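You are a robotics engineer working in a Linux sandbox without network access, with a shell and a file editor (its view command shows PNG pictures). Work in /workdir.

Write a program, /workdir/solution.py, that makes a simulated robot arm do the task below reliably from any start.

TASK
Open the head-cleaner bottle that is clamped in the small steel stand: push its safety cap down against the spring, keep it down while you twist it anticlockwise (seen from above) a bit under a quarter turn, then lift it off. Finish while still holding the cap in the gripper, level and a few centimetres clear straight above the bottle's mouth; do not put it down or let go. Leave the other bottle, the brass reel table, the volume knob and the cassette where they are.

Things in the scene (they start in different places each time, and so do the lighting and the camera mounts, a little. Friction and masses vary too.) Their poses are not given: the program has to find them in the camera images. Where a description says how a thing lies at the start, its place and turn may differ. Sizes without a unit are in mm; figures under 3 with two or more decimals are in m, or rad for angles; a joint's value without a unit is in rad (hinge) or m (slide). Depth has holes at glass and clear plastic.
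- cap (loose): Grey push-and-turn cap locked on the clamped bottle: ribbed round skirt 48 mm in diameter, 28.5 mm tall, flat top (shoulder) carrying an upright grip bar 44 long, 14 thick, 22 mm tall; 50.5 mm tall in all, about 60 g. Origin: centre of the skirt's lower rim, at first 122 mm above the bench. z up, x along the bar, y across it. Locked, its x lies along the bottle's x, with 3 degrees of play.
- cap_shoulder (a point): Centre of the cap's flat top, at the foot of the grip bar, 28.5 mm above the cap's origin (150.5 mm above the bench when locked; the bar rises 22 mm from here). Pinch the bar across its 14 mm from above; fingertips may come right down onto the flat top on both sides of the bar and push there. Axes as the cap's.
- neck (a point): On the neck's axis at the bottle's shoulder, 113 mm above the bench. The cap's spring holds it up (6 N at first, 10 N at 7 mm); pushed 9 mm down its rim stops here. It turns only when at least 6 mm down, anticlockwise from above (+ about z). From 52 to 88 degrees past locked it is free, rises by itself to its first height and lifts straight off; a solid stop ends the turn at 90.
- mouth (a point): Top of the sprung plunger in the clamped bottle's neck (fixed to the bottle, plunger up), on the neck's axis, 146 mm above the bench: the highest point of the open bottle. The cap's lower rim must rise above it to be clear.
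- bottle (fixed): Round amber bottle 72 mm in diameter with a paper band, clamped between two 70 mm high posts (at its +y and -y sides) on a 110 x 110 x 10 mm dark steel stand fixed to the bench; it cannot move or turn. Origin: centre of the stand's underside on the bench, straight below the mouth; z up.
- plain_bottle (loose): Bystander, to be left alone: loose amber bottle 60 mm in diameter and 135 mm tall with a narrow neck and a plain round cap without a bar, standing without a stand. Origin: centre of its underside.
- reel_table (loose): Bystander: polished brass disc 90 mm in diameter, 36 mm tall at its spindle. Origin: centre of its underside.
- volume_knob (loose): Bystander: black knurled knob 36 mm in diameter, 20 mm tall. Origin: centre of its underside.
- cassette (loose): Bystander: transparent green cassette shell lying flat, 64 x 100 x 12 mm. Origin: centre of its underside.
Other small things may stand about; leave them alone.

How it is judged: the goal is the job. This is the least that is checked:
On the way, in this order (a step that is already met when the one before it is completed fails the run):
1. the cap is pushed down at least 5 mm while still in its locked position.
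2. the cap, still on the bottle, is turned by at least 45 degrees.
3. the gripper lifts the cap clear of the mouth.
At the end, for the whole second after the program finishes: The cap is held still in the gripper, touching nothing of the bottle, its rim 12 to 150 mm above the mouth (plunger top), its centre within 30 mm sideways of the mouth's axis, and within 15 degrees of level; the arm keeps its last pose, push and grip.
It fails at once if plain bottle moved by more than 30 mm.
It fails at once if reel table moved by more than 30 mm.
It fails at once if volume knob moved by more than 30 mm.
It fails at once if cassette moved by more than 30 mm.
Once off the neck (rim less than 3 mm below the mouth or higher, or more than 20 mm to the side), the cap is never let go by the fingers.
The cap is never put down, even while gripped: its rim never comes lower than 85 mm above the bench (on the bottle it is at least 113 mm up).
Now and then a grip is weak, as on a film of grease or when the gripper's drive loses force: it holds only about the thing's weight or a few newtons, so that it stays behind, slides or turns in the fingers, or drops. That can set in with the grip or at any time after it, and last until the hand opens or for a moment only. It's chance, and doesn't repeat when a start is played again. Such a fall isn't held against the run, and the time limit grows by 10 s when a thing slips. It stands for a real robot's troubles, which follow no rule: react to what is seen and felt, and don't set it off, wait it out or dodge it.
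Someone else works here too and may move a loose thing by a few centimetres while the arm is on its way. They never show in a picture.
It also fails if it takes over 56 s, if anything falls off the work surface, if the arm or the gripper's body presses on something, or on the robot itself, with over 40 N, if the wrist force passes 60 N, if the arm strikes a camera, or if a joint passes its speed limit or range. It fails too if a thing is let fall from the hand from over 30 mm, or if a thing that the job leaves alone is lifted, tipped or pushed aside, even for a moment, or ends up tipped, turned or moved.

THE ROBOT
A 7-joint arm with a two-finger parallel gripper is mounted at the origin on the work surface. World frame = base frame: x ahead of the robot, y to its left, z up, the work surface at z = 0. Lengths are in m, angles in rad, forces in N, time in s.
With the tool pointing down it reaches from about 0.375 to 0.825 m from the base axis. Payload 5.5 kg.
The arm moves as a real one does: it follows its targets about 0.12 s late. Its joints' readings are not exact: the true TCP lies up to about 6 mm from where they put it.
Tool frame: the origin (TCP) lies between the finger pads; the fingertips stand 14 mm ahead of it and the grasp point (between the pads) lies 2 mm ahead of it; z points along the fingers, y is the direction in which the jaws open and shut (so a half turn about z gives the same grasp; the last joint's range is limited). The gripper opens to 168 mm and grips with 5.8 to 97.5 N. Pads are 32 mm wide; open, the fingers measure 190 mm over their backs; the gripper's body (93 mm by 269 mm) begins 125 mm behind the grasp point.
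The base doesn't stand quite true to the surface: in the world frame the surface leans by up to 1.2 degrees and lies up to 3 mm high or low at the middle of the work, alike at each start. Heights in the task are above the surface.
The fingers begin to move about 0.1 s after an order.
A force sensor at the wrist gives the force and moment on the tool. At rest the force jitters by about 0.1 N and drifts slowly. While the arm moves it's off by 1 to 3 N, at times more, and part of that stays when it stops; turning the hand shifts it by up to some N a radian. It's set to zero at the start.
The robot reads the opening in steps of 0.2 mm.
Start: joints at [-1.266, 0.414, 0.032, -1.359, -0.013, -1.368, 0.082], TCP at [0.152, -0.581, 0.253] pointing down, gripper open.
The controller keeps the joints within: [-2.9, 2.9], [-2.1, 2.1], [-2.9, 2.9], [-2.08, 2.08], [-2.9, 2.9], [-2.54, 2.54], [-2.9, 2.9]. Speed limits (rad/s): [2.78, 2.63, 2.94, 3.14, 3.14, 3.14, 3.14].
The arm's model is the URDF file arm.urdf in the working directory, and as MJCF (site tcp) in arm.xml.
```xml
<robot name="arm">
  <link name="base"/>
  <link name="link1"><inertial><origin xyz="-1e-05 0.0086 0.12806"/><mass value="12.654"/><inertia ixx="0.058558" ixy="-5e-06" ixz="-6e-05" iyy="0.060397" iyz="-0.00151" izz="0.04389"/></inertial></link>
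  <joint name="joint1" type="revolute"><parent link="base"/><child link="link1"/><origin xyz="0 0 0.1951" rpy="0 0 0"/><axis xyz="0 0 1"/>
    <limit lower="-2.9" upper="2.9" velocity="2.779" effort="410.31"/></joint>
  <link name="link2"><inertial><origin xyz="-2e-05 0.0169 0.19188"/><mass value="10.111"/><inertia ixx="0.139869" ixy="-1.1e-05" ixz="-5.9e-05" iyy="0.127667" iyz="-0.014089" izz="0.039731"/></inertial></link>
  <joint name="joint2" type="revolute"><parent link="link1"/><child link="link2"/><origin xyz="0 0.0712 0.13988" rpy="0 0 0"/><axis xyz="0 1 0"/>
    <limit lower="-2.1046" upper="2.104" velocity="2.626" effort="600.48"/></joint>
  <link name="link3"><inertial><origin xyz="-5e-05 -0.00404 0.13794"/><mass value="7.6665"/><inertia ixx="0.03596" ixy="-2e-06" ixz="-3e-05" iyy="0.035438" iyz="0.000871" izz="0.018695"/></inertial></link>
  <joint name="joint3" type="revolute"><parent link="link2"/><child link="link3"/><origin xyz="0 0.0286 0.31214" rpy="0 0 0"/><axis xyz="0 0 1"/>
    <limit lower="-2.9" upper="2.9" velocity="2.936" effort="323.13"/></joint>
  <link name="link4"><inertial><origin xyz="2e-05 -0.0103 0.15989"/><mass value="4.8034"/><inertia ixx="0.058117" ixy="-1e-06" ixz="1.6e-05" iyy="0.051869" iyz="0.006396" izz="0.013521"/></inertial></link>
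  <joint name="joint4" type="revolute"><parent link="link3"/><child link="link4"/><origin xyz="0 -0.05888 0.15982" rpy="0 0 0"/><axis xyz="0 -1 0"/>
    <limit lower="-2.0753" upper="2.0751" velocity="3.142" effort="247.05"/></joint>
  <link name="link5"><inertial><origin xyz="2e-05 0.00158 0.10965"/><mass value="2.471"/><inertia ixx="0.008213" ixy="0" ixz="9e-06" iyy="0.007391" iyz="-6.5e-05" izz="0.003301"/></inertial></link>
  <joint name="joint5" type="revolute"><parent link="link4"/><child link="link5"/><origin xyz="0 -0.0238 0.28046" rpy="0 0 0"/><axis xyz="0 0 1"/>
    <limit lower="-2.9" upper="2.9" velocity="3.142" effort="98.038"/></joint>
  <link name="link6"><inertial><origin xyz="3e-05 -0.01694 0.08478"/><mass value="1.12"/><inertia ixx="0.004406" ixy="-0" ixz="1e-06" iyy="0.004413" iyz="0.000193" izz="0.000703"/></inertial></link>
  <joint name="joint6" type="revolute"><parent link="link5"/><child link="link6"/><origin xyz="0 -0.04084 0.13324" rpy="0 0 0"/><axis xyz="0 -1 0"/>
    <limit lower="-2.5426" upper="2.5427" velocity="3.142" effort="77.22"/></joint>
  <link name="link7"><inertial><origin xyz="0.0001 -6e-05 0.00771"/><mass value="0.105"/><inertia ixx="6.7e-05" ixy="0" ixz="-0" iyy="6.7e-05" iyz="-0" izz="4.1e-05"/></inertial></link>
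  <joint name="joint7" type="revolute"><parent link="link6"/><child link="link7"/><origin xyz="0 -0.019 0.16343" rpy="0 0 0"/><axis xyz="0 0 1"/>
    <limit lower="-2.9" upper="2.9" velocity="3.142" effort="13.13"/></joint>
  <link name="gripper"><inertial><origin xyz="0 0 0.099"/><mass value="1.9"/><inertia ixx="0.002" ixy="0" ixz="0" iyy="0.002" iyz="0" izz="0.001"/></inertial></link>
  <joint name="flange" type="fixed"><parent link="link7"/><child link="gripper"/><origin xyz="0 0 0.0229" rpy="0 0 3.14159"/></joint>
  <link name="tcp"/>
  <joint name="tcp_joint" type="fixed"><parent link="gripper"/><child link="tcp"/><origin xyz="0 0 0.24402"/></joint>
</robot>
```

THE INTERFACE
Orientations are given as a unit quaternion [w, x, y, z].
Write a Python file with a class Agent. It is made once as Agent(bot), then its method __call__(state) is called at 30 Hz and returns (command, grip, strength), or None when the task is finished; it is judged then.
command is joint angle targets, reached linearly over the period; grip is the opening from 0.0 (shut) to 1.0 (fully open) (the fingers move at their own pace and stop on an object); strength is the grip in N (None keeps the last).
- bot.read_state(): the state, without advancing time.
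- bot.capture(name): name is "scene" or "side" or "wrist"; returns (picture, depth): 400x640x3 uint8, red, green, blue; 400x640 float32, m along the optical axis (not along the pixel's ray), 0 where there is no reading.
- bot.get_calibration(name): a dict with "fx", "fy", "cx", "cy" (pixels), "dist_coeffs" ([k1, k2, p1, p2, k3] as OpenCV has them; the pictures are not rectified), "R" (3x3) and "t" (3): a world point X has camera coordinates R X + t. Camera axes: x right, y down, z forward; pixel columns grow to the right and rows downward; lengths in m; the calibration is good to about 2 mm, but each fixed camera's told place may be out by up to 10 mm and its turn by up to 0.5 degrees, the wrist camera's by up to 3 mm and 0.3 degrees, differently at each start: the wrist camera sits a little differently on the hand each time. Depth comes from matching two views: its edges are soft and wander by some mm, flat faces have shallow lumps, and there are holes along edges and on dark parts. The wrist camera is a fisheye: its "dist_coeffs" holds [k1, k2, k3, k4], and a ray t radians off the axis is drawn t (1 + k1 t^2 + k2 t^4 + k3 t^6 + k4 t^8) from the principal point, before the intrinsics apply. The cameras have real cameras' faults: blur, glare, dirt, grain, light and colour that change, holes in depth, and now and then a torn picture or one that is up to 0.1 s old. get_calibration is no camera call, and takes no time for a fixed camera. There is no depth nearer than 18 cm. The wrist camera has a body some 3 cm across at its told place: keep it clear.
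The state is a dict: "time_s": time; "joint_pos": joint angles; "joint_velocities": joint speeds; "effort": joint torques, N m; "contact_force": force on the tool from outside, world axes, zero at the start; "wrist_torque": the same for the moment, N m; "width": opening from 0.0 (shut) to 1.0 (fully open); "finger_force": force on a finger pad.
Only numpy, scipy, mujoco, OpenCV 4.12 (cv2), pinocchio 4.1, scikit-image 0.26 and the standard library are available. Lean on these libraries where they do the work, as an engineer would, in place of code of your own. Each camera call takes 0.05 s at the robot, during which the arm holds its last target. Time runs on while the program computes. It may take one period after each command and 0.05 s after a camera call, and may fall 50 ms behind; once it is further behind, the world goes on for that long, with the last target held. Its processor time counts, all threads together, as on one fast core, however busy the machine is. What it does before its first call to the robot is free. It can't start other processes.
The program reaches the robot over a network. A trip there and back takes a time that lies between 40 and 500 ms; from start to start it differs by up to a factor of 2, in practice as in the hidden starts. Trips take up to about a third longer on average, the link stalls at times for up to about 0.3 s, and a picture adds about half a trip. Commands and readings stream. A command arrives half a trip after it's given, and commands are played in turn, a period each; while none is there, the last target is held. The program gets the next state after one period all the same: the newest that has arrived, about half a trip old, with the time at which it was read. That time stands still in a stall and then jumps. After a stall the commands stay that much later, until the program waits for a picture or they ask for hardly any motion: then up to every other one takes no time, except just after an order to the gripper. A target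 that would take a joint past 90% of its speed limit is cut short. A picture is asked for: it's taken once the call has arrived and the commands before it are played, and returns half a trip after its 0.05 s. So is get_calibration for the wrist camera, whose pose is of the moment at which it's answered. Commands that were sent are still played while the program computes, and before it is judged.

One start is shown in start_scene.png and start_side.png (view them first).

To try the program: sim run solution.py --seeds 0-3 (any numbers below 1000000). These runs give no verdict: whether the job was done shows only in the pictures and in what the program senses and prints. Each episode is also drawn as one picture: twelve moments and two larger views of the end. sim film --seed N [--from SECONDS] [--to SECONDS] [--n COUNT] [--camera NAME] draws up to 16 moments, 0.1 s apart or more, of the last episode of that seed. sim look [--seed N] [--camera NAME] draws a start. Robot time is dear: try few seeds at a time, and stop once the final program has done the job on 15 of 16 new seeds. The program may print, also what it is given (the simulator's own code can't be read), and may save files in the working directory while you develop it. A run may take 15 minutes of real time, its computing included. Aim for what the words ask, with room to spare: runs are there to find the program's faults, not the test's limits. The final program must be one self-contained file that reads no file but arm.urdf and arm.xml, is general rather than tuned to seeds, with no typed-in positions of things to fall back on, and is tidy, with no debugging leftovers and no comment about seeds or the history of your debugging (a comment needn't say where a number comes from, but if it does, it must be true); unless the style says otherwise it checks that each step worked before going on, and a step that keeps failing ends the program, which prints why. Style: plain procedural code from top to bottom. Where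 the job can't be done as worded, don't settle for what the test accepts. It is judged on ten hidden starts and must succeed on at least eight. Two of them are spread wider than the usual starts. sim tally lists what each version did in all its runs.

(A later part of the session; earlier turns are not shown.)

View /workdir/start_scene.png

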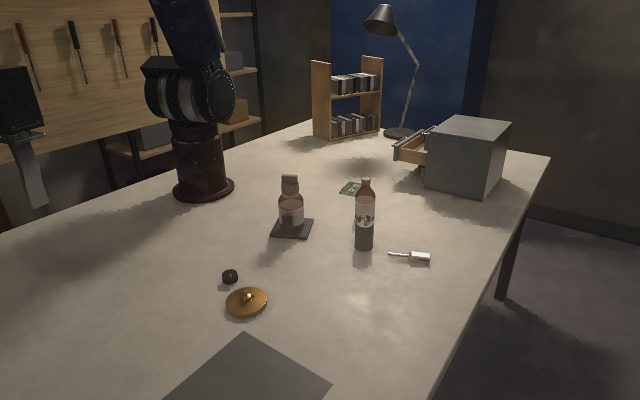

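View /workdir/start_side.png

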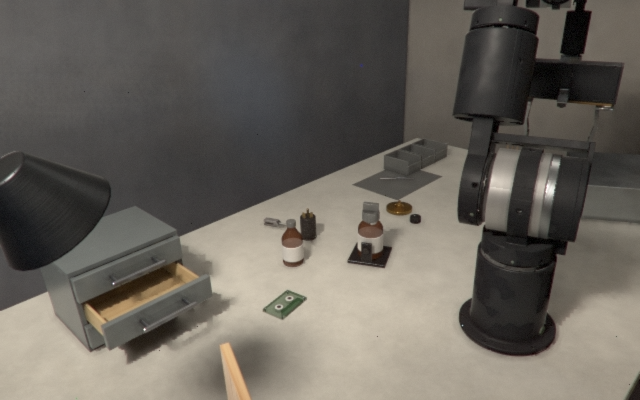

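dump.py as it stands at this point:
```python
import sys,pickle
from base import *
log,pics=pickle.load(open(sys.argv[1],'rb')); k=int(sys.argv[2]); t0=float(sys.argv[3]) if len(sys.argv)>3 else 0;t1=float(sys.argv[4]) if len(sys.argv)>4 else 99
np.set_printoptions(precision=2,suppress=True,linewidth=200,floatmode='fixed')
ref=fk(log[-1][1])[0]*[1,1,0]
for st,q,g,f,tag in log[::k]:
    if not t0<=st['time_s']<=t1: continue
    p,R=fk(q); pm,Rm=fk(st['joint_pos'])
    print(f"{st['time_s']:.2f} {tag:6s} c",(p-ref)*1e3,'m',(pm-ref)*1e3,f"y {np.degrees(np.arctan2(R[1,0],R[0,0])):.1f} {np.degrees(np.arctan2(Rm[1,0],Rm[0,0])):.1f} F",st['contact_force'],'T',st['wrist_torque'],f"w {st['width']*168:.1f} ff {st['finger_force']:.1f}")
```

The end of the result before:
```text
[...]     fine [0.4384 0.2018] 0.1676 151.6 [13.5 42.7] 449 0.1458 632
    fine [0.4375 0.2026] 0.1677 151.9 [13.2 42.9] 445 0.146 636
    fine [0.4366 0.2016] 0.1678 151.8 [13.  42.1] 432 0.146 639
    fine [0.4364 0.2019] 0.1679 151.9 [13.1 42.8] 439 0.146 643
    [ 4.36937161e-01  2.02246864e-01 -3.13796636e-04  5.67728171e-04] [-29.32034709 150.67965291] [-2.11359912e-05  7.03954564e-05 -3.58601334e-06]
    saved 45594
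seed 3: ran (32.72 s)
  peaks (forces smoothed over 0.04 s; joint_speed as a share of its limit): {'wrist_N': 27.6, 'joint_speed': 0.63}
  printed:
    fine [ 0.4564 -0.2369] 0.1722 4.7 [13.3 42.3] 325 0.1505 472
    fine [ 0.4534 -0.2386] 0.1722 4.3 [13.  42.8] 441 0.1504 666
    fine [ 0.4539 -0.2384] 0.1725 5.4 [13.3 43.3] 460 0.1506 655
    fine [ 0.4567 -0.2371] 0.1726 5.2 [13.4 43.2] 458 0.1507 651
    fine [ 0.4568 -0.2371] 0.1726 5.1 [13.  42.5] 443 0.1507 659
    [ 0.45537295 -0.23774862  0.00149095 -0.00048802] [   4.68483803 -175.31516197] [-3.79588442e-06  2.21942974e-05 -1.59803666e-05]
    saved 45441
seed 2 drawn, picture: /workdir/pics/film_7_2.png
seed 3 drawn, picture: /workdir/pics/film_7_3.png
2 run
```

```bash
cd /workdir; python3 dump.py data/p2_45594.pkl 5 13; echo; python3 dump.py data/p2_45441.pkl 6 15
```

View /workdir/pics/film_7_2.png

```text
13.00 pre    c [ -0.00  -0.00 174.94] m [  0.01   0.06 183.67] y -28.1 -28.1 F [0.09 0.16 0.07] T [-0.00  0.01 -0.00] w 22.1 ff 0.0
13.17 pre    c [ -0.00  -0.00 170.66] m [ -0.03  -0.11 178.93] y -28.1 -28.0 F [0.38 0.33 0.54] T [-0.02  0.00 -0.00] w 22.1 ff 0.0
13.33 pre    c [ -0.00  -0.00 168.16] m [ -0.08  -0.08 174.05] y -28.1 -28.0 F [ 0.03  0.53 -0.28] T [-0.01 -0.00 -0.00] w 22.1 ff 0.0
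13.49 pre    c [ -0.00  -0.00 167.90] m [ -0.12  -0.12 170.19] y -28.1 -28.0 F [ 0.04  0.39 -0.14] T [-0.02  0.00 -0.01] w 22.1 ff 0.0
13.68 pre    c [ -0.00  -0.00 167.90] m [ -0.11  -0.09 167.98] y -28.1 -28.0 F [ 0.33  0.28 -0.05] T [-0.02  0.00 -0.01] w 22.1 ff 0.0
13.82 touch  c [ -0.00  -0.00 167.74] m [  0.02   0.00 167.88] y -28.1 -28.0 F [ 0.23  0.03 -0.02] T [ 0.00  0.00 -0.00] w 22.1 ff 0.0
14.01 touch  c [ -0.00  -0.00 166.90] m [  0.01  -0.05 167.85] y -28.1 -28.1 F [ 0.14  0.25 -0.06] T [-0.01 -0.00  0.00] w 22.1 ff 0.0
14.18 touch  c [ -0.00  -0.00 166.07] m [  0.18   0.10 167.75] y -28.1 -28.1 F [0.42 0.46 0.29] T [-0.01 -0.00  0.00] w 22.1 ff 0.0
14.34 touch  c [ -0.00  -0.00 165.24] m [  0.05   0.03 166.87] y -28.1 -28.1 F [ 0.36  0.76 -0.48] T [-0.02  0.01  0.01] w 22.1 ff 0.0
14.51 touch  c [ -0.00  -0.00 164.40] m [ -0.03   0.01 165.85] y -28.1 -28.1 F [ 0.07  0.28 -0.12] T [-0.01  0.00 -0.00] w 22.1 ff 0.0
14.68 touch  c [ -0.00  -0.00 163.57] m [ -0.00   0.02 165.05] y -28.1 -28.1 F [0.22 0.68 0.05] T [-0.01 -0.01  0.01] w 22.1 ff 0.0
14.84 touch  c [ -0.00  -0.00 162.74] m [  0.07  -0.09 164.23] y -28.1 -28.1 F [ 0.01  0.19 -0.17] T [-0.02 -0.01 -0.00] w 22.1 ff 0.0
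15.00 touch  c [ -0.00  -0.00 161.90] m [  0.03  -0.07 163.43] y -28.1 -28.1 F [-0.03  0.51  0.17] T [-0.01  0.00 -0.00] w 22.1 ff 0.0
15.18 touch  c [ -0.00  -0.00 161.07] m [  0.05  -0.06 162.56] y -28.1 -28.1 F [-0.35  0.84 -0.12] T [-0.01 -0.01  0.00] w 22.1 ff 0.0
15.34 touch  c [ -0.00  -0.00 160.24] m [  0.03  -0.08 161.74] y -28.1 -28.1 F [0.01 0.52 0.36] T [-0.01 -0.00 -0.01] w 22.1 ff 0.0
15.51 close  c [ -0.00  -0.00 159.90] m [  0.06  -0.06 161.07] y -28.1 -28.1 F [-0.97 -0.38  5.74] T [-0.37  0.20 -0.00] w 22.1 ff 2.7
15.67 close  c [ -0.00  -0.00 159.90] m [  0.05  -0.08 160.35] y -28.1 -28.1 F [-0.54 -0.02  6.08] T [-0.26  0.25 -0.02] w 22.1 ff 2.9
15.83 close  c [ -0.00  -0.00 159.90] m [  0.09  -0.30 160.04] y -28.1 -28.1 F [-0.80 -1.24  6.14] T [-0.52  0.23 -0.02] w 14.0 ff 43.5
16.01 close  c [ -0.00  -0.00 159.90] m [  0.10  -0.28 160.06] y -28.1 -28.0 F [-0.34 -1.56  6.06] T [-0.62  0.08 -0.01] w 14.0 ff 43.5
16.17 close  c [ -0.00  -0.00 159.90] m [  0.11  -0.28 160.05] y -28.1 -28.0 F [-0.38 -1.58  6.12] T [-0.63  0.08 -0.00] w 14.0 ff 43.5
16.34 close  c [ -0.00  -0.00 159.90] m [  0.10  -0.25 160.04] y -28.1 -28.0 F [-0.55 -1.76  6.11] T [-0.62  0.09 -0.01] w 14.0 ff 43.5
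16.49 close  c [ -0.00  -0.00 159.90] m [  0.09  -0.28 160.05] y -28.1 -28.0 F [-0.44 -1.48  5.93] T [-0.61  0.08 -0.01] w 14.0 ff 43.5
17.21 push   c [ -0.00  -0.00 159.70] m [  0.11  -0.26 160.04] y -28.1 -28.0 F [-0.42 -1.51  6.08] T [-0.62  0.08 -0.01] w 14.0 ff 43.5
17.38 push   c [ -0.00  -0.00 159.20] m [  0.13  -0.26 160.05] y -28.1 -28.0 F [-0.49 -1.48  6.15] T [-0.62  0.08 -0.00] w 14.0 ff 43.5
17.52 push   c [ -0.00  -0.00 158.70] m [  0.20  -0.19 160.04] y -28.1 -28.0 F [-1.23 -0.11  6.15] T [-0.30  0.29 -0.01] w 14.0 ff 43.5
17.70 push   c [ -0.00  -0.00 158.20] m [  0.24  -0.17 159.44] y -28.1 -28.0 F [-0.62 -0.79  6.03] T [-0.34  0.17 -0.01] w 14.0 ff 43.5
17.87 push   c [ -0.00  -0.00 157.70] m [  0.28  -0.18 158.94] y -28.1 -28.0 F [-0.22 -0.85  6.84] T [-0.48  0.11 -0.01] w 14.0 ff 43.6
18.03 push   c [ -0.00  -0.00 157.20] m [  0.24  -0.15 158.45] y -28.1 -28.0 F [-0.45 -1.79  7.31] T [-0.59  0.08 -0.01] w 14.0 ff 43.7
18.21 push   c [ -0.00  -0.00 156.70] m [  0.23  -0.15 157.93] y -28.1 -28.0 F [-0.00 -2.10  7.39] T [-0.72  0.03 -0.00] w 14.0 ff 43.7
18.36 push   c [ -0.00  -0.00 156.20] m [  0.24  -0.16 157.49] y -28.1 -28.0 F [-0.11 -2.14  8.04] T [-0.75  0.03 -0.01] w 14.0 ff 43.8
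18.53 push   c [ -0.00  -0.00 155.70] m [  0.21  -0.14 156.98] y -28.1 -28.0 F [-0.05 -2.05  7.61] T [-0.81  0.01 -0.01] w 14.0 ff 43.8
18.71 push   c [ -0.00  -0.00 155.20] m [  0.26  -0.15 156.49] y -28.1 -28.0 F [-0.44 -1.33  8.33] T [-0.62  0.16 -0.00] w 14.0 ff 43.8
18.87 push   c [ -0.00  -0.00 154.70] m [  0.27  -0.16 156.01] y -28.1 -28.0 F [-0.15 -1.78  8.53] T [-0.74  0.10 -0.01] w 14.0 ff 43.9
18.97 push   c [ -0.00  -0.00 154.20] m [  0.25  -0.15 155.72] y -28.1 -28.0 F [-0.15 -1.78  8.55] T [-0.81  0.07 -0.02] w 14.0 ff 43.9
19.20 push   c [ -0.00  -0.00 153.70] m [  0.25  -0.17 155.12] y -28.1 -28.0 F [-0.83 -1.54  9.08] T [-0.62  0.16 -0.01] w 14.0 ff 43.9
19.37 push   c [ -0.00  -0.00 153.20] m [  0.28  -0.15 154.99] y -28.1 -28.1 F [-0.76 -1.90  9.07] T [-0.69  0.21 -0.00] w 14.0 ff 43.9
19.54 push   c [ -0.00  -0.00 152.70] m [  0.28  -0.18 154.49] y -28.1 -28.1 F [-0.37 -1.81  9.26] T [-0.81  0.13 -0.01] w 14.0 ff 44.0
19.71 push   c [ -0.00  -0.00 152.20] m [  0.25  -0.18 154.00] y -28.1 -28.1 F [-0.46 -2.91  9.74] T [-0.94  0.08 -0.01] w 14.0 ff 44.0
19.87 push   c [ -0.00  -0.00 151.70] m [  0.29  -0.22 153.57] y -28.1 -28.1 F [-0.99 -1.63  9.83] T [-0.74  0.22 -0.01] w 14.0 ff 44.0
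20.02 push   c [ -0.00  -0.00 151.20] m [  0.28  -0.19 153.07] y -28.1 -28.1 F [-0.62 -2.29 10.45] T [-0.84  0.16 -0.01] w 14.0 ff 44.1
20.21 push   c [ -0.00  -0.00 150.70] m [  0.26  -0.20 152.52] y -28.1 -28.0 F [-1.26 -1.59 10.37] T [-0.66  0.30 -0.02] w 14.0 ff 44.1
20.38 hold   c [ -0.00  -0.00 150.60] m [  0.31  -0.19 152.39] y -28.1 -28.1 F [-3.53 -1.37 19.27] T [-0.72  1.00 -0.03] w 14.0 ff 45.5
20.53 hold   c [ -0.00  -0.00 150.60] m [  0.51  -0.05 152.32] y -28.1 -28.1 F [-4.52 -0.96 26.62] T [-0.81  1.27 -0.02] w 14.0 ff 46.5
20.71 hold   c [ -0.00  -0.00 150.60] m [  0.67   0.03 152.29] y -28.1 -28.1 F [-6.27  0.23 37.55] T [-0.59  1.76 -0.01] w 14.0 ff 47.7
20.87 hold   c [ -0.00  -0.00 150.63] m [  0.69   0.02 152.31] y -28.1 -28.1 F [-6.33 -0.06 37.61] T [-0.58  1.76 -0.01] w 14.0 ff 47.8
21.03 hold   c [ -0.00  -0.00 151.31] m [  0.66   0.03 152.29] y -28.1 -28.1 F [-6.32  0.20 37.38] T [-0.59  1.76 -0.01] w 14.0 ff 47.8
21.20 hold   c [ -0.00  -0.00 152.25] m [  0.67   0.03 152.30] y -28.1 -28.1 F [-6.45  0.06 37.47] T [-0.59  1.76 -0.02] w 14.0 ff 47.8
21.38 hold   c [ -0.00  -0.00 152.60] m [  0.68   0.04 152.29] y -28.1 -28.1 F [-6.35  0.44 37.45] T [-0.60  1.75 -0.01] w 14.0 ff 47.8
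21.52 hold   c [ -0.00  -0.00 152.60] m [  0.67   0.03 152.30] y -28.1 -28.1 F [-6.51  0.11 37.63] T [-0.58  1.76 -0.00] w 14.0 ff 47.8
21.69 hold   c [ -0.00  -0.00 152.60] m [  0.66   0.02 152.30] y -28.1 -28.1 F [-6.31  0.27 37.44] T [-0.59  1.76 -0.02] w 14.0 ff 47.8
21.88 twist  c [  0.00   0.00 152.60] m [  0.68   0.06 152.30] y -28.0 -28.0 F [-6.11  0.08 37.79] T [-0.60  1.75 -0.02] w 14.0 ff 47.8
22.04 twist  c [  0.00   0.00 152.60] m [  0.69   0.01 152.29] y -27.1 -28.1 F [-6.38  0.19 37.23] T [-0.59  1.77 -0.01] w 14.0 ff 47.8
22.18 twist  c [  0.00   0.00 152.60] m [  0.67   0.05 152.29] y -25.1 -28.1 F [-6.55  0.28 37.62] T [-0.59  1.75 -0.02] w 14.0 ff 47.8
22.38 twist  c [  0.00   0.00 152.60] m [  0.78   0.01 152.33] y -22.0 -26.9 F [-1.66  0.47 34.33] T [-0.33  0.51 -0.08] w 14.0 ff 47.3
22.53 twist  c [  0.00   0.00 152.60] m [  0.81  -0.01 152.32] y -18.1 -24.7 F [-1.09  0.37 32.50] T [-0.36  0.29 -0.07] w 14.0 ff 47.0
22.71 twist  c [  0.00   0.00 152.60] m [  0.82  -0.06 152.31] y -13.5 -21.4 F [-1.08  0.90 32.60] T [-0.40  0.17 -0.06] w 14.0 ff 46.9
22.87 twist  c [  0.00   0.00 152.60] m [  0.81  -0.03 152.32] y -8.3 -17.5 F [-0.96  0.52 32.05] T [-0.43  0.15 -0.07] w 14.0 ff 46.8
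23.04 twist  c [  0.00   0.00 152.60] m [  0.85  -0.08 152.34] y -2.7 -12.6 F [-1.36  0.68 31.32] T [-0.43  0.14 -0.06] w 14.0 ff 46.7
23.21 twist  c [  0.00   0.00 152.60] m [  0.83  -0.09 152.32] y 3.1 -7.3 F [-0.96  1.09 32.60] T [-0.33  0.38 -0.06] w 14.0 ff 46.7
23.36 twist  c [  0.00   0.00 152.60] m [  0.85  -0.04 152.32] y 9.1 -2.2 F [-0.69  1.42 32.94] T [-0.42  0.24 -0.07] w 14.0 ff 46.6
23.54 twist  c [  0.00   0.00 152.60] m [  0.80  -0.05 152.31] y 15.1 4.2 F [-2.18  1.39 33.70] T [-0.36  0.56 -0.07] w 14.0 ff 46.5
23.70 twist  c [  0.00   0.00 152.60] m [  0.82  -0.06 152.31] y 20.9 9.9 F [-2.09  0.96 34.64] T [-0.41  0.64 -0.08] w 14.0 ff 46.4
23.87 twist  c [  0.00   0.00 152.60] m [  0.84  -0.03 152.33] y 26.3 15.8 F [-0.76  0.60 33.41] T [-0.47  0.28 -0.06] w 14.0 ff 46.3
24.04 twist  c [  0.00   0.00 152.60] m [  0.86  -0.05 152.34] y 31.3 21.9 F [-1.19 -0.06 33.06] T [-0.46  0.14 -0.06] w 14.0 ff 46.2
24.20 twist  c [  0.00   0.00 152.60] m [  0.85  -0.06 152.33] y 35.7 27.0 F [-0.96  0.13 34.83] T [-0.47  0.14 -0.06] w 14.0 ff 46.2
24.38 twist  c [  0.00   0.00 152.60] m [  0.82  -0.04 152.32] y 39.2 32.1 F [-1.35  0.07 33.80] T [-0.58  0.21 -0.07] w 14.0 ff 46.2
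24.53 twist  c [  0.00   0.00 152.60] m [  0.83  -0.08 152.34] y 41.9 35.9 F [-2.92 -1.07 34.82] T [-0.89  0.59 -0.09] w 14.0 ff 46.2
24.71 twist  c [  0.00   0.00 152.60] m [  0.88  -0.14 152.34] y 43.5 39.5 F [-3.04 -1.92 32.23] T [-1.02  0.47 -0.07] w 14.0 ff 46.0
24.87 twist  c [  0.00   0.00 152.60] m [  0.85  -0.16 152.30] y 43.9 41.9 F [-2.51 -1.11 32.83] T [-1.02  0.50 -0.08] w 14.0 ff 46.0
25.04 twist  c [  0.00   0.00 152.60] m [  0.86  -0.15 152.32] y 43.9 43.4 F [-2.69 -0.39 32.60] T [-0.93  0.52 -0.07] w 14.0 ff 46.0
25.20 twist  c [  0.00   0.00 152.60] m [  0.86  -0.17 152.34] y 43.9 43.8 F [-2.45 -0.63 32.52] T [-0.91  0.50 -0.05] w 14.0 ff 46.0
25.36 lift   c [  0.00   0.00 152.62] m [  0.86  -0.20 152.32] y 43.9 43.8 F [-2.50 -0.62 32.49] T [-0.91  0.49 -0.06] w 14.0 ff 46.0
25.53 lift   c [ -0.00  -0.00 153.19] m [  0.89  -0.16 152.34] y 43.9 43.8 F [-2.39 -0.78 32.71] T [-0.92  0.50 -0.07] w 14.0 ff 46.0
25.69 lift   c [ -0.00  -0.00 154.40] m [  0.86  -0.19 152.33] y 43.9 43.8 F [-2.36 -0.82 32.75] T [-0.91  0.50 -0.07] w 14.0 ff 46.0
25.87 lift   c [ -0.00  -0.00 156.07] m [  0.85  -0.20 152.32] y 43.9 43.8 F [-2.05 -0.72 32.62] T [-0.91  0.50 -0.07] w 14.0 ff 46.0
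26.03 lift   c [ -0.00  -0.00 158.00] m [  0.85  -0.19 152.42] y 43.9 43.8 F [ 1.53 -0.87 17.14] T [-0.72 -0.56  0.00] w 14.0 ff 44.2
26.21 lift   c [ -0.00  -0.00 159.99] m [  0.43  -0.39 152.96] y 43.9 43.8 F [ 1.38  1.90 10.25] T [ 0.31 -0.56  0.01] w 14.0 ff 43.5
26.37 lift   c [ -0.00  -0.00 161.84] m [  0.41  -0.45 154.64] y 43.9 43.8 F [0.43 2.90 8.49] T [ 0.61 -0.33 -0.00] w 14.0 ff 43.5
26.54 lift   c [ -0.00  -0.00 163.35] m [  0.28  -0.58 156.68] y 43.9 43.8 F [0.57 1.94 7.44] T [ 0.41 -0.36 -0.00] w 14.0 ff 43.3
26.71 lift   c [ -0.00  -0.00 164.33] m [  0.19  -0.62 158.38] y 43.9 43.8 F [0.63 2.00 6.48] T [ 0.35 -0.33 -0.01] w 14.0 ff 43.2
26.87 lift   c [  0.00   0.00 164.62] m [  0.13  -0.66 159.67] y 43.9 43.8 F [0.41 1.58 5.91] T [ 0.30 -0.30 -0.01] w 14.0 ff 43.1
27.04 lift   c [ -0.00  -0.00 165.24] m [  0.11  -0.72 160.55] y 43.9 43.8 F [0.27 1.94 5.51] T [ 0.32 -0.29 -0.00] w 14.0 ff 43.1
27.20 lift   c [ -0.00  -0.00 166.66] m [  0.03  -0.76 160.78] y 43.9 43.8 F [0.35 1.24 5.07] T [ 0.19 -0.33  0.00] w 14.0 ff 43.1
27.37 lift   c [ -0.00  -0.00 168.78] m [ -0.18  -0.90 161.37] y 43.9 43.8 F [-0.89  1.43 -0.95] T [ 0.01 -0.04 -0.01] w 14.0 ff 42.4
27.52 lift   c [ -0.00  -0.00 171.50] m [ -0.49  -1.12 163.99] y 43.9 43.9 F [-0.03  0.41 -1.07] T [ 0.01 -0.18 -0.01] w 14.0 ff 42.4
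27.71 lift   c [ -0.00  -0.00 174.71] m [  0.02  -0.62 168.57] y 43.9 43.9 F [-0.26  0.93 -0.34] T [-0.00 -0.00  0.01] w 14.0 ff 42.4
27.88 lift   c [ -0.00  -0.00 178.31] m [  0.06  -0.21 171.96] y 43.9 43.9 F [-0.82  0.17 -0.79] T [-0.01 -0.02 -0.00] w 14.0 ff 42.4
28.02 lift   c [ -0.00  -0.00 182.20] m [ -0.00  -0.08 175.02] y 43.9 43.9 F [-0.33  0.50 -0.67] T [-0.02  0.00  0.00] w 14.0 ff 42.4
28.21 lift   c [ -0.00  -0.00 186.28] m [  0.01   0.05 179.15] y 43.9 43.9 F [-0.37  0.20 -0.52] T [-0.02 -0.01 -0.01] w 14.0 ff 42.4
28.36 lift   c [ -0.00  -0.00 190.44] m [  0.00   0.09 182.71] y 43.9 43.9 F [-0.49  0.45 -0.35] T [-0.02  0.01  0.00] w 14.0 ff 42.4
28.54 lift   c [ -0.00  -0.00 194.57] m [  0.05   0.16 187.11] y 43.9 43.9 F [-0.06  1.15 -0.08] T [-0.01 -0.01 -0.00] w 14.0 ff 42.4
28.71 lift   c [ -0.00  -0.00 198.59] m [ -0.23   0.01 190.00] y 43.9 43.9 F [ 0.35  0.12 -0.91] T [-0.02 -0.00 -0.00] w 14.0 ff 42.4
28.87 lift   c [ -0.00  -0.00 202.37] m [ -0.05   0.13 193.99] y 43.9 44.0 F [ 0.28  0.92 -0.78] T [-0.02 -0.01  0.00] w 14.0 ff 42.4
29.04 lift   c [ -0.00  -0.00 205.83] m [ -0.04   0.17 198.31] y 43.9 44.0 F [-0.34  0.11 -0.49] T [-0.02 -0.01 -0.01] w 14.0 ff 42.4
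29.21 lift   c [ -0.00  -0.00 208.86] m [ -0.05   0.20 202.09] y 43.9 44.0 F [-0.78 -0.18 -0.20] T [-0.01 -0.00 -0.02] w 14.0 ff 42.4
29.37 lift   c [ -0.00  -0.00 211.35] m [ -0.08   0.18 205.40] y 43.9 44.0 F [ 0.13  0.19 -0.29] T [-0.01 -0.00  0.01] w 14.0 ff 42.4
29.54 lift   c [ -0.00  -0.00 213.20] m [ -0.09   0.19 208.61] y 43.9 44.0 F [ 0.05  1.29 -0.37] T [-0.01 -0.00  0.00] w 14.0 ff 42.4
29.70 lift   c [ -0.00  -0.00 214.31] m [ -0.08   0.17 211.03] y 43.9 44.0 F [-0.43  0.91 -0.63] T [-0.01 -0.01  0.00] w 14.0 ff 42.4
29.87 lift   c [  0.00   0.00 214.60] m [ -0.07   0.20 212.98] y 43.9 44.0 F [-0.86  0.22 -0.95] T [-0.01 -0.01 -0.00] w 14.0 ff 42.4
30.03 lift   c [  0.00   0.00 214.60] m [ -0.10   0.23 214.17] y 43.9 44.0 F [-0.66  0.35 -0.70] T [-0.01 -0.01 -0.01] w 14.0 ff 42.4
30.18 lift   c [  0.00   0.00 214.60] m [ -0.08   0.19 214.59] y 43.9 44.0 F [-0.47  0.87 -0.73] T [ 0.00 -0.00 -0.00] w 14.0 ff 42.4

15.12 touch  c [ -0.00   0.00 166.91] m [ -0.05  -0.15 168.46] y 5.1 5.1 F [-0.44 -0.16 -0.04] T [-0.01  0.01 -0.00] w 22.1 ff 0.0
15.31 touch  c [ -0.00   0.00 165.91] m [ -0.06  -0.13 167.49] y 5.1 5.1 F [-0.81 -0.09 -0.23] T [-0.01  0.01 -0.00] w 22.1 ff 0.0
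15.53 touch  c [ -0.00   0.00 164.91] m [ -0.05  -0.08 166.39] y 5.1 5.1 F [-0.28 -0.05 -0.14] T [-0.01  0.00 -0.01] w 22.1 ff 0.0
15.72 touch  c [ -0.00   0.00 163.91] m [ -0.06  -0.10 165.43] y 5.1 5.1 F [-0.17 -0.28 -0.12] T [-0.00  0.01 -0.00] w 22.1 ff 0.0
15.92 close  c [ -0.00   0.00 163.24] m [ -0.02  -0.10 164.58] y 5.1 5.1 F [-1.68  0.01  5.15] T [ 0.01  0.35 -0.01] w 22.1 ff 2.6
16.11 close  c [ -0.00   0.00 163.24] m [  0.01  -0.12 163.75] y 5.1 5.1 F [-2.19 -0.56  5.10] T [-0.18  0.41 -0.01] w 22.1 ff 2.9
16.32 close  c [ -0.00   0.00 163.24] m [  0.30  -0.68 163.56] y 5.1 5.1 F [-0.80  1.23  5.89] T [ 0.28  0.04 -0.01] w 14.0 ff 41.7
16.52 close  c [ -0.00   0.00 163.24] m [  0.28  -0.69 163.56] y 5.1 5.1 F [-0.65  1.07  5.77] T [ 0.28  0.05 -0.01] w 14.0 ff 41.7
16.72 close  c [ -0.00   0.00 163.24] m [  0.30  -0.68 163.57] y 5.1 5.1 F [-0.64  1.03  5.84] T [ 0.28  0.04 -0.00] w 14.0 ff 41.7
16.90 close  c [ -0.00   0.00 163.24] m [  0.28  -0.68 163.57] y 5.1 5.1 F [-0.55  1.00  5.89] T [ 0.28  0.04 -0.02] w 14.0 ff 41.7
17.56 push   c [ -0.00   0.00 163.04] m [  0.31  -0.68 163.57] y 5.1 5.1 F [-0.93  1.12  5.79] T [ 0.28  0.04 -0.01] w 14.0 ff 41.7
17.76 push   c [ -0.00   0.00 162.44] m [  0.31  -0.72 163.57] y 5.1 5.1 F [-0.48  1.25  5.79] T [ 0.29  0.04 -0.02] w 14.0 ff 41.7
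17.96 push   c [ -0.00   0.00 161.84] m [  0.29  -0.67 163.21] y 5.1 5.1 F [-0.32  0.45  6.39] T [ 0.13 -0.10 -0.01] w 14.0 ff 41.7
18.15 push   c [ -0.00   0.00 161.24] m [  0.25  -0.70 162.59] y 5.1 5.1 F [-0.30 -0.24  6.78] T [ 0.01 -0.02 -0.01] w 14.0 ff 41.8
18.35 push   c [ -0.00   0.00 160.64] m [  0.32  -0.68 162.06] y 5.1 5.1 F [-0.55 -0.08  7.15] T [-0.10  0.04 -0.01] w 14.0 ff 41.9
18.55 push   c [ -0.00   0.00 160.04] m [  0.29  -0.67 161.46] y 5.1 5.1 F [-0.55 -0.72  6.84] T [-0.23  0.10 -0.00] w 14.0 ff 41.9
18.75 push   c [ -0.00   0.00 159.44] m [  0.30  -0.68 160.86] y 5.1 5.1 F [-1.12 -1.16  7.31] T [-0.35  0.17 -0.00] w 14.0 ff 41.9
18.95 push   c [ -0.00   0.00 158.84] m [  0.36  -0.66 160.31] y 5.1 5.1 F [-1.47 -1.38  7.74] T [-0.47  0.25 -0.01] w 14.0 ff 42.0
19.13 push   c [ -0.00   0.00 158.24] m [  0.32  -0.68 159.75] y 5.1 5.1 F [-1.56 -1.63  7.96] T [-0.58  0.31 -0.01] w 14.0 ff 42.0
19.35 push   c [ -0.00   0.00 157.64] m [  0.31  -0.69 159.13] y 5.1 5.1 F [-2.18 -2.53  8.60] T [-0.71  0.39 -0.01] w 14.0 ff 42.1
19.56 push   c [ -0.00   0.00 157.04] m [  0.34  -0.69 158.54] y 5.1 5.1 F [-1.91 -2.69  8.89] T [-0.84  0.46 -0.01] w 14.0 ff 42.1
19.74 push   c [ -0.00   0.00 156.44] m [  0.34  -0.67 157.98] y 5.1 5.1 F [-1.93 -2.79  9.35] T [-0.84  0.47 -0.01] w 14.0 ff 42.2
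19.95 push   c [ -0.00   0.00 155.84] m [  0.39  -0.64 157.37] y 5.1 5.1 F [-1.48 -1.19  9.57] T [-0.39  0.23 -0.00] w 14.0 ff 9.6
20.16 push   c [ -0.00   0.00 155.24] m [  0.45  -0.66 156.80] y 5.1 5.1 F [-1.25 -0.51  9.66] T [-0.18  0.15 -0.01] w 14.0 ff 6.1
20.33 push   c [ -0.00   0.00 154.64] m [  0.46  -0.68 156.29] y 5.1 5.1 F [-1.45 -0.28 10.23] T [-0.18  0.16 -0.00] w 14.0 ff 6.0
20.56 hold   c [ -0.00   0.00 154.24] m [  0.51  -0.63 155.82] y 5.1 5.1 F [-2.06  1.21 18.15] T [ 0.08  0.33 -0.00] w 14.0 ff 51.0
20.76 hold   c [ -0.00   0.00 154.24] m [  0.52  -0.67 155.79] y 5.1 5.1 F [-4.10  2.49 26.08] T [ 0.45  0.95 -0.01] w 14.0 ff 52.3
20.96 hold   c [ -0.00   0.00 154.24] m [  0.53  -0.68 155.79] y 5.1 5.1 F [-4.44  2.93 27.13] T [ 0.49  0.98 -0.02] w 14.0 ff 52.5
21.15 hold   c [ -0.00   0.00 154.34] m [  0.49  -0.66 155.78] y 5.1 5.1 F [-4.16  2.83 26.95] T [0.49 0.99 0.00] w 14.0 ff 52.5
21.36 hold   c [ -0.00   0.00 155.34] m [  0.52  -0.64 155.78] y 5.1 5.1 F [-4.26  3.08 27.08] T [0.50 0.99 0.00] w 14.0 ff 52.5
21.56 hold   c [ -0.00   0.00 156.22] m [  0.53  -0.67 155.80] y 5.1 5.1 F [-4.25  3.18 27.07] T [ 0.49  0.99 -0.00] w 14.0 ff 52.5
21.75 hold   c [ -0.00   0.00 156.24] m [  0.53  -0.69 155.79] y 5.1 5.1 F [-4.35  3.03 27.18] T [ 0.50  0.99 -0.00] w 14.0 ff 52.5
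21.94 hold   c [ -0.00   0.00 156.24] m [  0.50  -0.66 155.77] y 5.1 5.1 F [-4.33  3.21 27.11] T [ 0.49  0.98 -0.00] w 14.0 ff 52.5
22.15 twist  c [  0.00  -0.00 156.24] m [  0.51  -0.66 155.79] y 5.2 5.1 F [-4.17  2.85 27.02] T [ 0.49  0.98 -0.01] w 14.0 ff 52.5
22.35 twist  c [  0.00  -0.00 156.24] m [  0.51  -0.67 155.77] y 6.7 5.1 F [-4.32  2.92 27.21] T [0.49 0.99 0.00] w 14.0 ff 52.5
22.55 twist  c [  0.00  -0.00 156.24] m [  0.55  -0.70 155.79] y 9.8 5.6 F [-1.94  0.61 25.11] T [-0.05  0.46 -0.06] w 14.0 ff 52.1
22.76 twist  c [  0.00  -0.00 156.24] m [  0.57  -0.73 155.78] y 14.2 8.0 F [-0.25  0.85 23.96] T [-0.27  0.06 -0.05] w 14.0 ff 51.9
22.95 twist  c [  0.00  -0.00 156.24] m [  0.60  -0.72 155.81] y 19.7 11.6 F [-0.82 -0.26 25.12] T [-0.26  0.07 -0.07] w 14.0 ff 51.9
23.15 twist  c [  0.00  -0.00 156.24] m [  0.60  -0.70 155.78] y 25.9 16.5 F [-0.24 -0.13 23.73] T [-0.25  0.08 -0.05] w 14.0 ff 51.9
23.33 twist  c [  0.00  -0.00 156.24] m [  0.59  -0.71 155.79] y 32.8 21.9 F [ 0.09 -0.90 23.93] T [-0.26  0.07 -0.06] w 14.0 ff 51.9
23.54 twist  c [  0.00  -0.00 156.24] m [  0.57  -0.66 155.76] y 39.9 28.6 F [-0.44  0.05 23.86] T [-0.26  0.09 -0.04] w 14.0 ff 52.0
23.76 twist  c [  0.00  -0.00 156.24] m [  0.61  -0.71 155.80] y 47.1 36.2 F [-0.09  0.16 24.00] T [-0.26  0.09 -0.04] w 14.0 ff 52.1
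23.94 twist  c [  0.00  -0.00 156.24] m [  0.59  -0.71 155.79] y 54.1 42.8 F [-0.64  0.95 24.77] T [-0.27  0.11 -0.04] w 14.0 ff 52.1
24.15 twist  c [  0.00  -0.00 156.24] m [  0.58  -0.73 155.83] y 60.5 50.2 F [-1.67  0.35 24.56] T [-0.14  0.14 -0.05] w 14.0 ff 52.2
24.34 twist  c [  0.00  -0.00 156.24] m [  0.57  -0.69 155.79] y 66.3 56.7 F [-0.76  0.17 23.34] T [-0.25  0.12 -0.05] w 14.0 ff 52.2
24.55 twist  c [  0.00  -0.00 156.24] m [  0.59  -0.70 155.81] y 71.1 63.1 F [-1.17  0.38 24.90] T [-0.23  0.13 -0.05] w 14.0 ff 52.3
24.75 twist  c [  0.00  -0.00 156.24] m [  0.56  -0.71 155.77] y 74.6 68.4 F [-0.67 -0.34 25.03] T [-0.23  0.14 -0.05] w 14.0 ff 52.3
24.95 twist  c [  0.00  -0.00 156.24] m [  0.58  -0.71 155.81] y 76.7 72.7 F [-1.19  0.52 26.01] T [-0.09  0.11 -0.04] w 14.0 ff 52.3
25.15 twist  c [  0.00  -0.00 156.24] m [  0.57  -0.69 155.79] y 77.1 75.5 F [-0.55  0.94 25.54] T [-0.01  0.13 -0.04] w 14.0 ff 52.3
25.35 twist  c [  0.00  -0.00 156.24] m [  0.60  -0.70 155.81] y 77.1 76.8 F [-0.91  0.58 25.30] T [-0.03  0.12 -0.05] w 14.0 ff 52.3
25.55 twist  c [  0.00  -0.00 156.24] m [  0.56  -0.69 155.79] y 77.1 77.0 F [-1.06  0.69 25.46] T [-0.04  0.13 -0.06] w 14.0 ff 52.3
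25.73 lift   c [ -0.00   0.00 156.66] m [  0.57  -0.72 155.82] y 77.1 77.0 F [-1.26  0.42 25.34] T [-0.04  0.10 -0.05] w 14.0 ff 52.3
25.96 lift   c [ -0.00   0.00 158.05] m [  0.59  -0.72 155.81] y 77.1 77.0 F [-1.27  0.28 25.15] T [-0.04  0.11 -0.05] w 14.0 ff 52.3
26.16 lift   c [ -0.00   0.00 160.09] m [  0.63  -0.70 155.82] y 77.1 77.0 F [-0.84  0.65 25.35] T [-0.04  0.11 -0.04] w 14.0 ff 52.3
26.35 lift   c [ -0.00   0.00 162.44] m [  0.44  -0.66 155.95] y 77.1 77.0 F [ 1.96 -1.59 10.08] T [-0.43 -0.72  0.01] w 14.0 ff 49.6
26.56 lift   c [ -0.00   0.00 164.77] m [  0.08  -0.50 157.39] y 77.1 77.0 F [ 1.44 -0.96  9.37] T [-0.23 -0.74  0.01] w 14.0 ff 49.5
26.75 lift   c [ -0.00   0.00 166.73] m [ -0.07  -0.46 159.65] y 77.1 77.0 F [ 1.62 -0.76  8.04] T [-0.14 -0.60 -0.01] w 14.0 ff 49.3
26.96 lift   c [ -0.00   0.00 167.98] m [ -0.26  -0.46 161.81] y 77.1 77.0 F [ 1.27 -0.88  6.51] T [-0.13 -0.51  0.01] w 14.0 ff 49.1
27.16 lift   c [ -0.00   0.00 168.32] m [ -0.34  -0.42 163.36] y 77.1 77.0 F [ 0.85 -0.95  5.62] T [-0.09 -0.48 -0.00] w 14.0 ff 49.1
27.34 lift   c [ -0.00   0.00 169.36] m [ -0.40  -0.40 164.06] y 77.1 77.0 F [ 1.11 -0.49  5.01] T [-0.03 -0.51  0.00] w 14.0 ff 49.0
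27.55 lift   c [ -0.00   0.00 171.50] m [ -0.45  -0.41 164.49] y 77.1 77.0 F [ 0.92 -0.34  4.17] T [-0.06 -0.56  0.01] w 14.0 ff 49.0
27.76 lift   c [ -0.00   0.00 174.55] m [ -0.59  -0.37 167.01] y 77.1 77.1 F [ 3.32  0.04 -2.32] T [ 0.31 -1.20 -0.00] w 14.0 ff 46.8
27.95 lift   c [ -0.00   0.00 178.35] m [ -0.54  -0.45 171.69] y 77.1 77.1 F [ 2.22  0.76 -2.21] T [ 0.36 -0.76 -0.00] w 14.0 ff 46.8
28.15 lift   c [ -0.00   0.00 182.71] m [ -0.57  -0.33 175.99] y 77.1 77.1 F [ 0.13 -0.42 -1.71] T [ 0.02 -0.08 -0.01] w 14.0 ff 46.8
28.35 lift   c [ -0.00   0.00 187.46] m [ -0.28  -0.13 180.27] y 77.1 77.1 F [-0.73 -0.47 -0.35] T [-0.01  0.01  0.00] w 14.0 ff 46.8
28.55 lift   c [ -0.00   0.00 192.41] m [ -0.11  -0.07 184.90] y 77.1 77.1 F [-0.53 -0.25 -1.20] T [-0.02  0.01  0.00] w 14.0 ff 46.8
28.76 lift   c [ -0.00   0.00 197.39] m [ -0.03  -0.03 190.01] y 77.1 77.1 F [-0.39 -0.32 -0.67] T [-0.02  0.00  0.00] w 14.0 ff 46.8
28.96 lift   c [ -0.00   0.00 202.23] m [  0.01  -0.01 195.00] y 77.1 77.1 F [-0.48 -0.73 -1.26] T [-0.02  0.01  0.01] w 14.0 ff 46.8
29.16 lift   c [ -0.00   0.00 206.74] m [  0.02   0.01 199.94] y 77.1 77.1 F [-0.57 -0.26 -1.31] T [-0.01  0.01  0.00] w 14.0 ff 46.8
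29.35 lift   c [ -0.00   0.00 210.74] m [  0.02   0.02 204.41] y 77.1 77.1 F [-0.34 -0.93 -0.61] T [-0.02  0.01 -0.00] w 14.0 ff 46.8
29.54 lift   c [ -0.00   0.00 214.07] m [  0.01   0.02 208.55] y 77.1 77.1 F [-1.04 -0.56 -0.79] T [-0.01  0.01  0.00] w 14.0 ff 46.8
29.74 lift   c [ -0.00   0.00 216.53] m [  0.02   0.01 212.26] y 77.1 77.1 F [-0.35 -0.28 -1.04] T [-0.01  0.01  0.00] w 14.0 ff 46.8
29.95 lift   c [ -0.00   0.00 217.96] m [  0.00   0.03 215.15] y 77.1 77.1 F [-0.29 -0.45 -0.59] T [-0.00  0.01  0.00] w 14.0 ff 46.8
30.16 lift   c [  0.00   0.00 218.24] m [ -0.00   0.02 217.25] y 77.1 77.1 F [-0.78 -0.82 -0.49] T [-0.02  0.01 -0.01] w 14.0 ff 46.8
30.36 lift   c [  0.00   0.00 218.24] m [  0.06   0.06 218.20] y 77.1 77.1 F [-0.62 -0.80 -0.72] T [-0.03  0.01  0.00] w 14.0 ff 46.8
30.53 lift   c [  0.00   0.00 218.24] m [  0.02   0.06 218.26] y 77.1 77.1 F [-0.58 -0.71 -0.97] T [-0.02  0.01  0.01] w 14.0 ff 46.8
```

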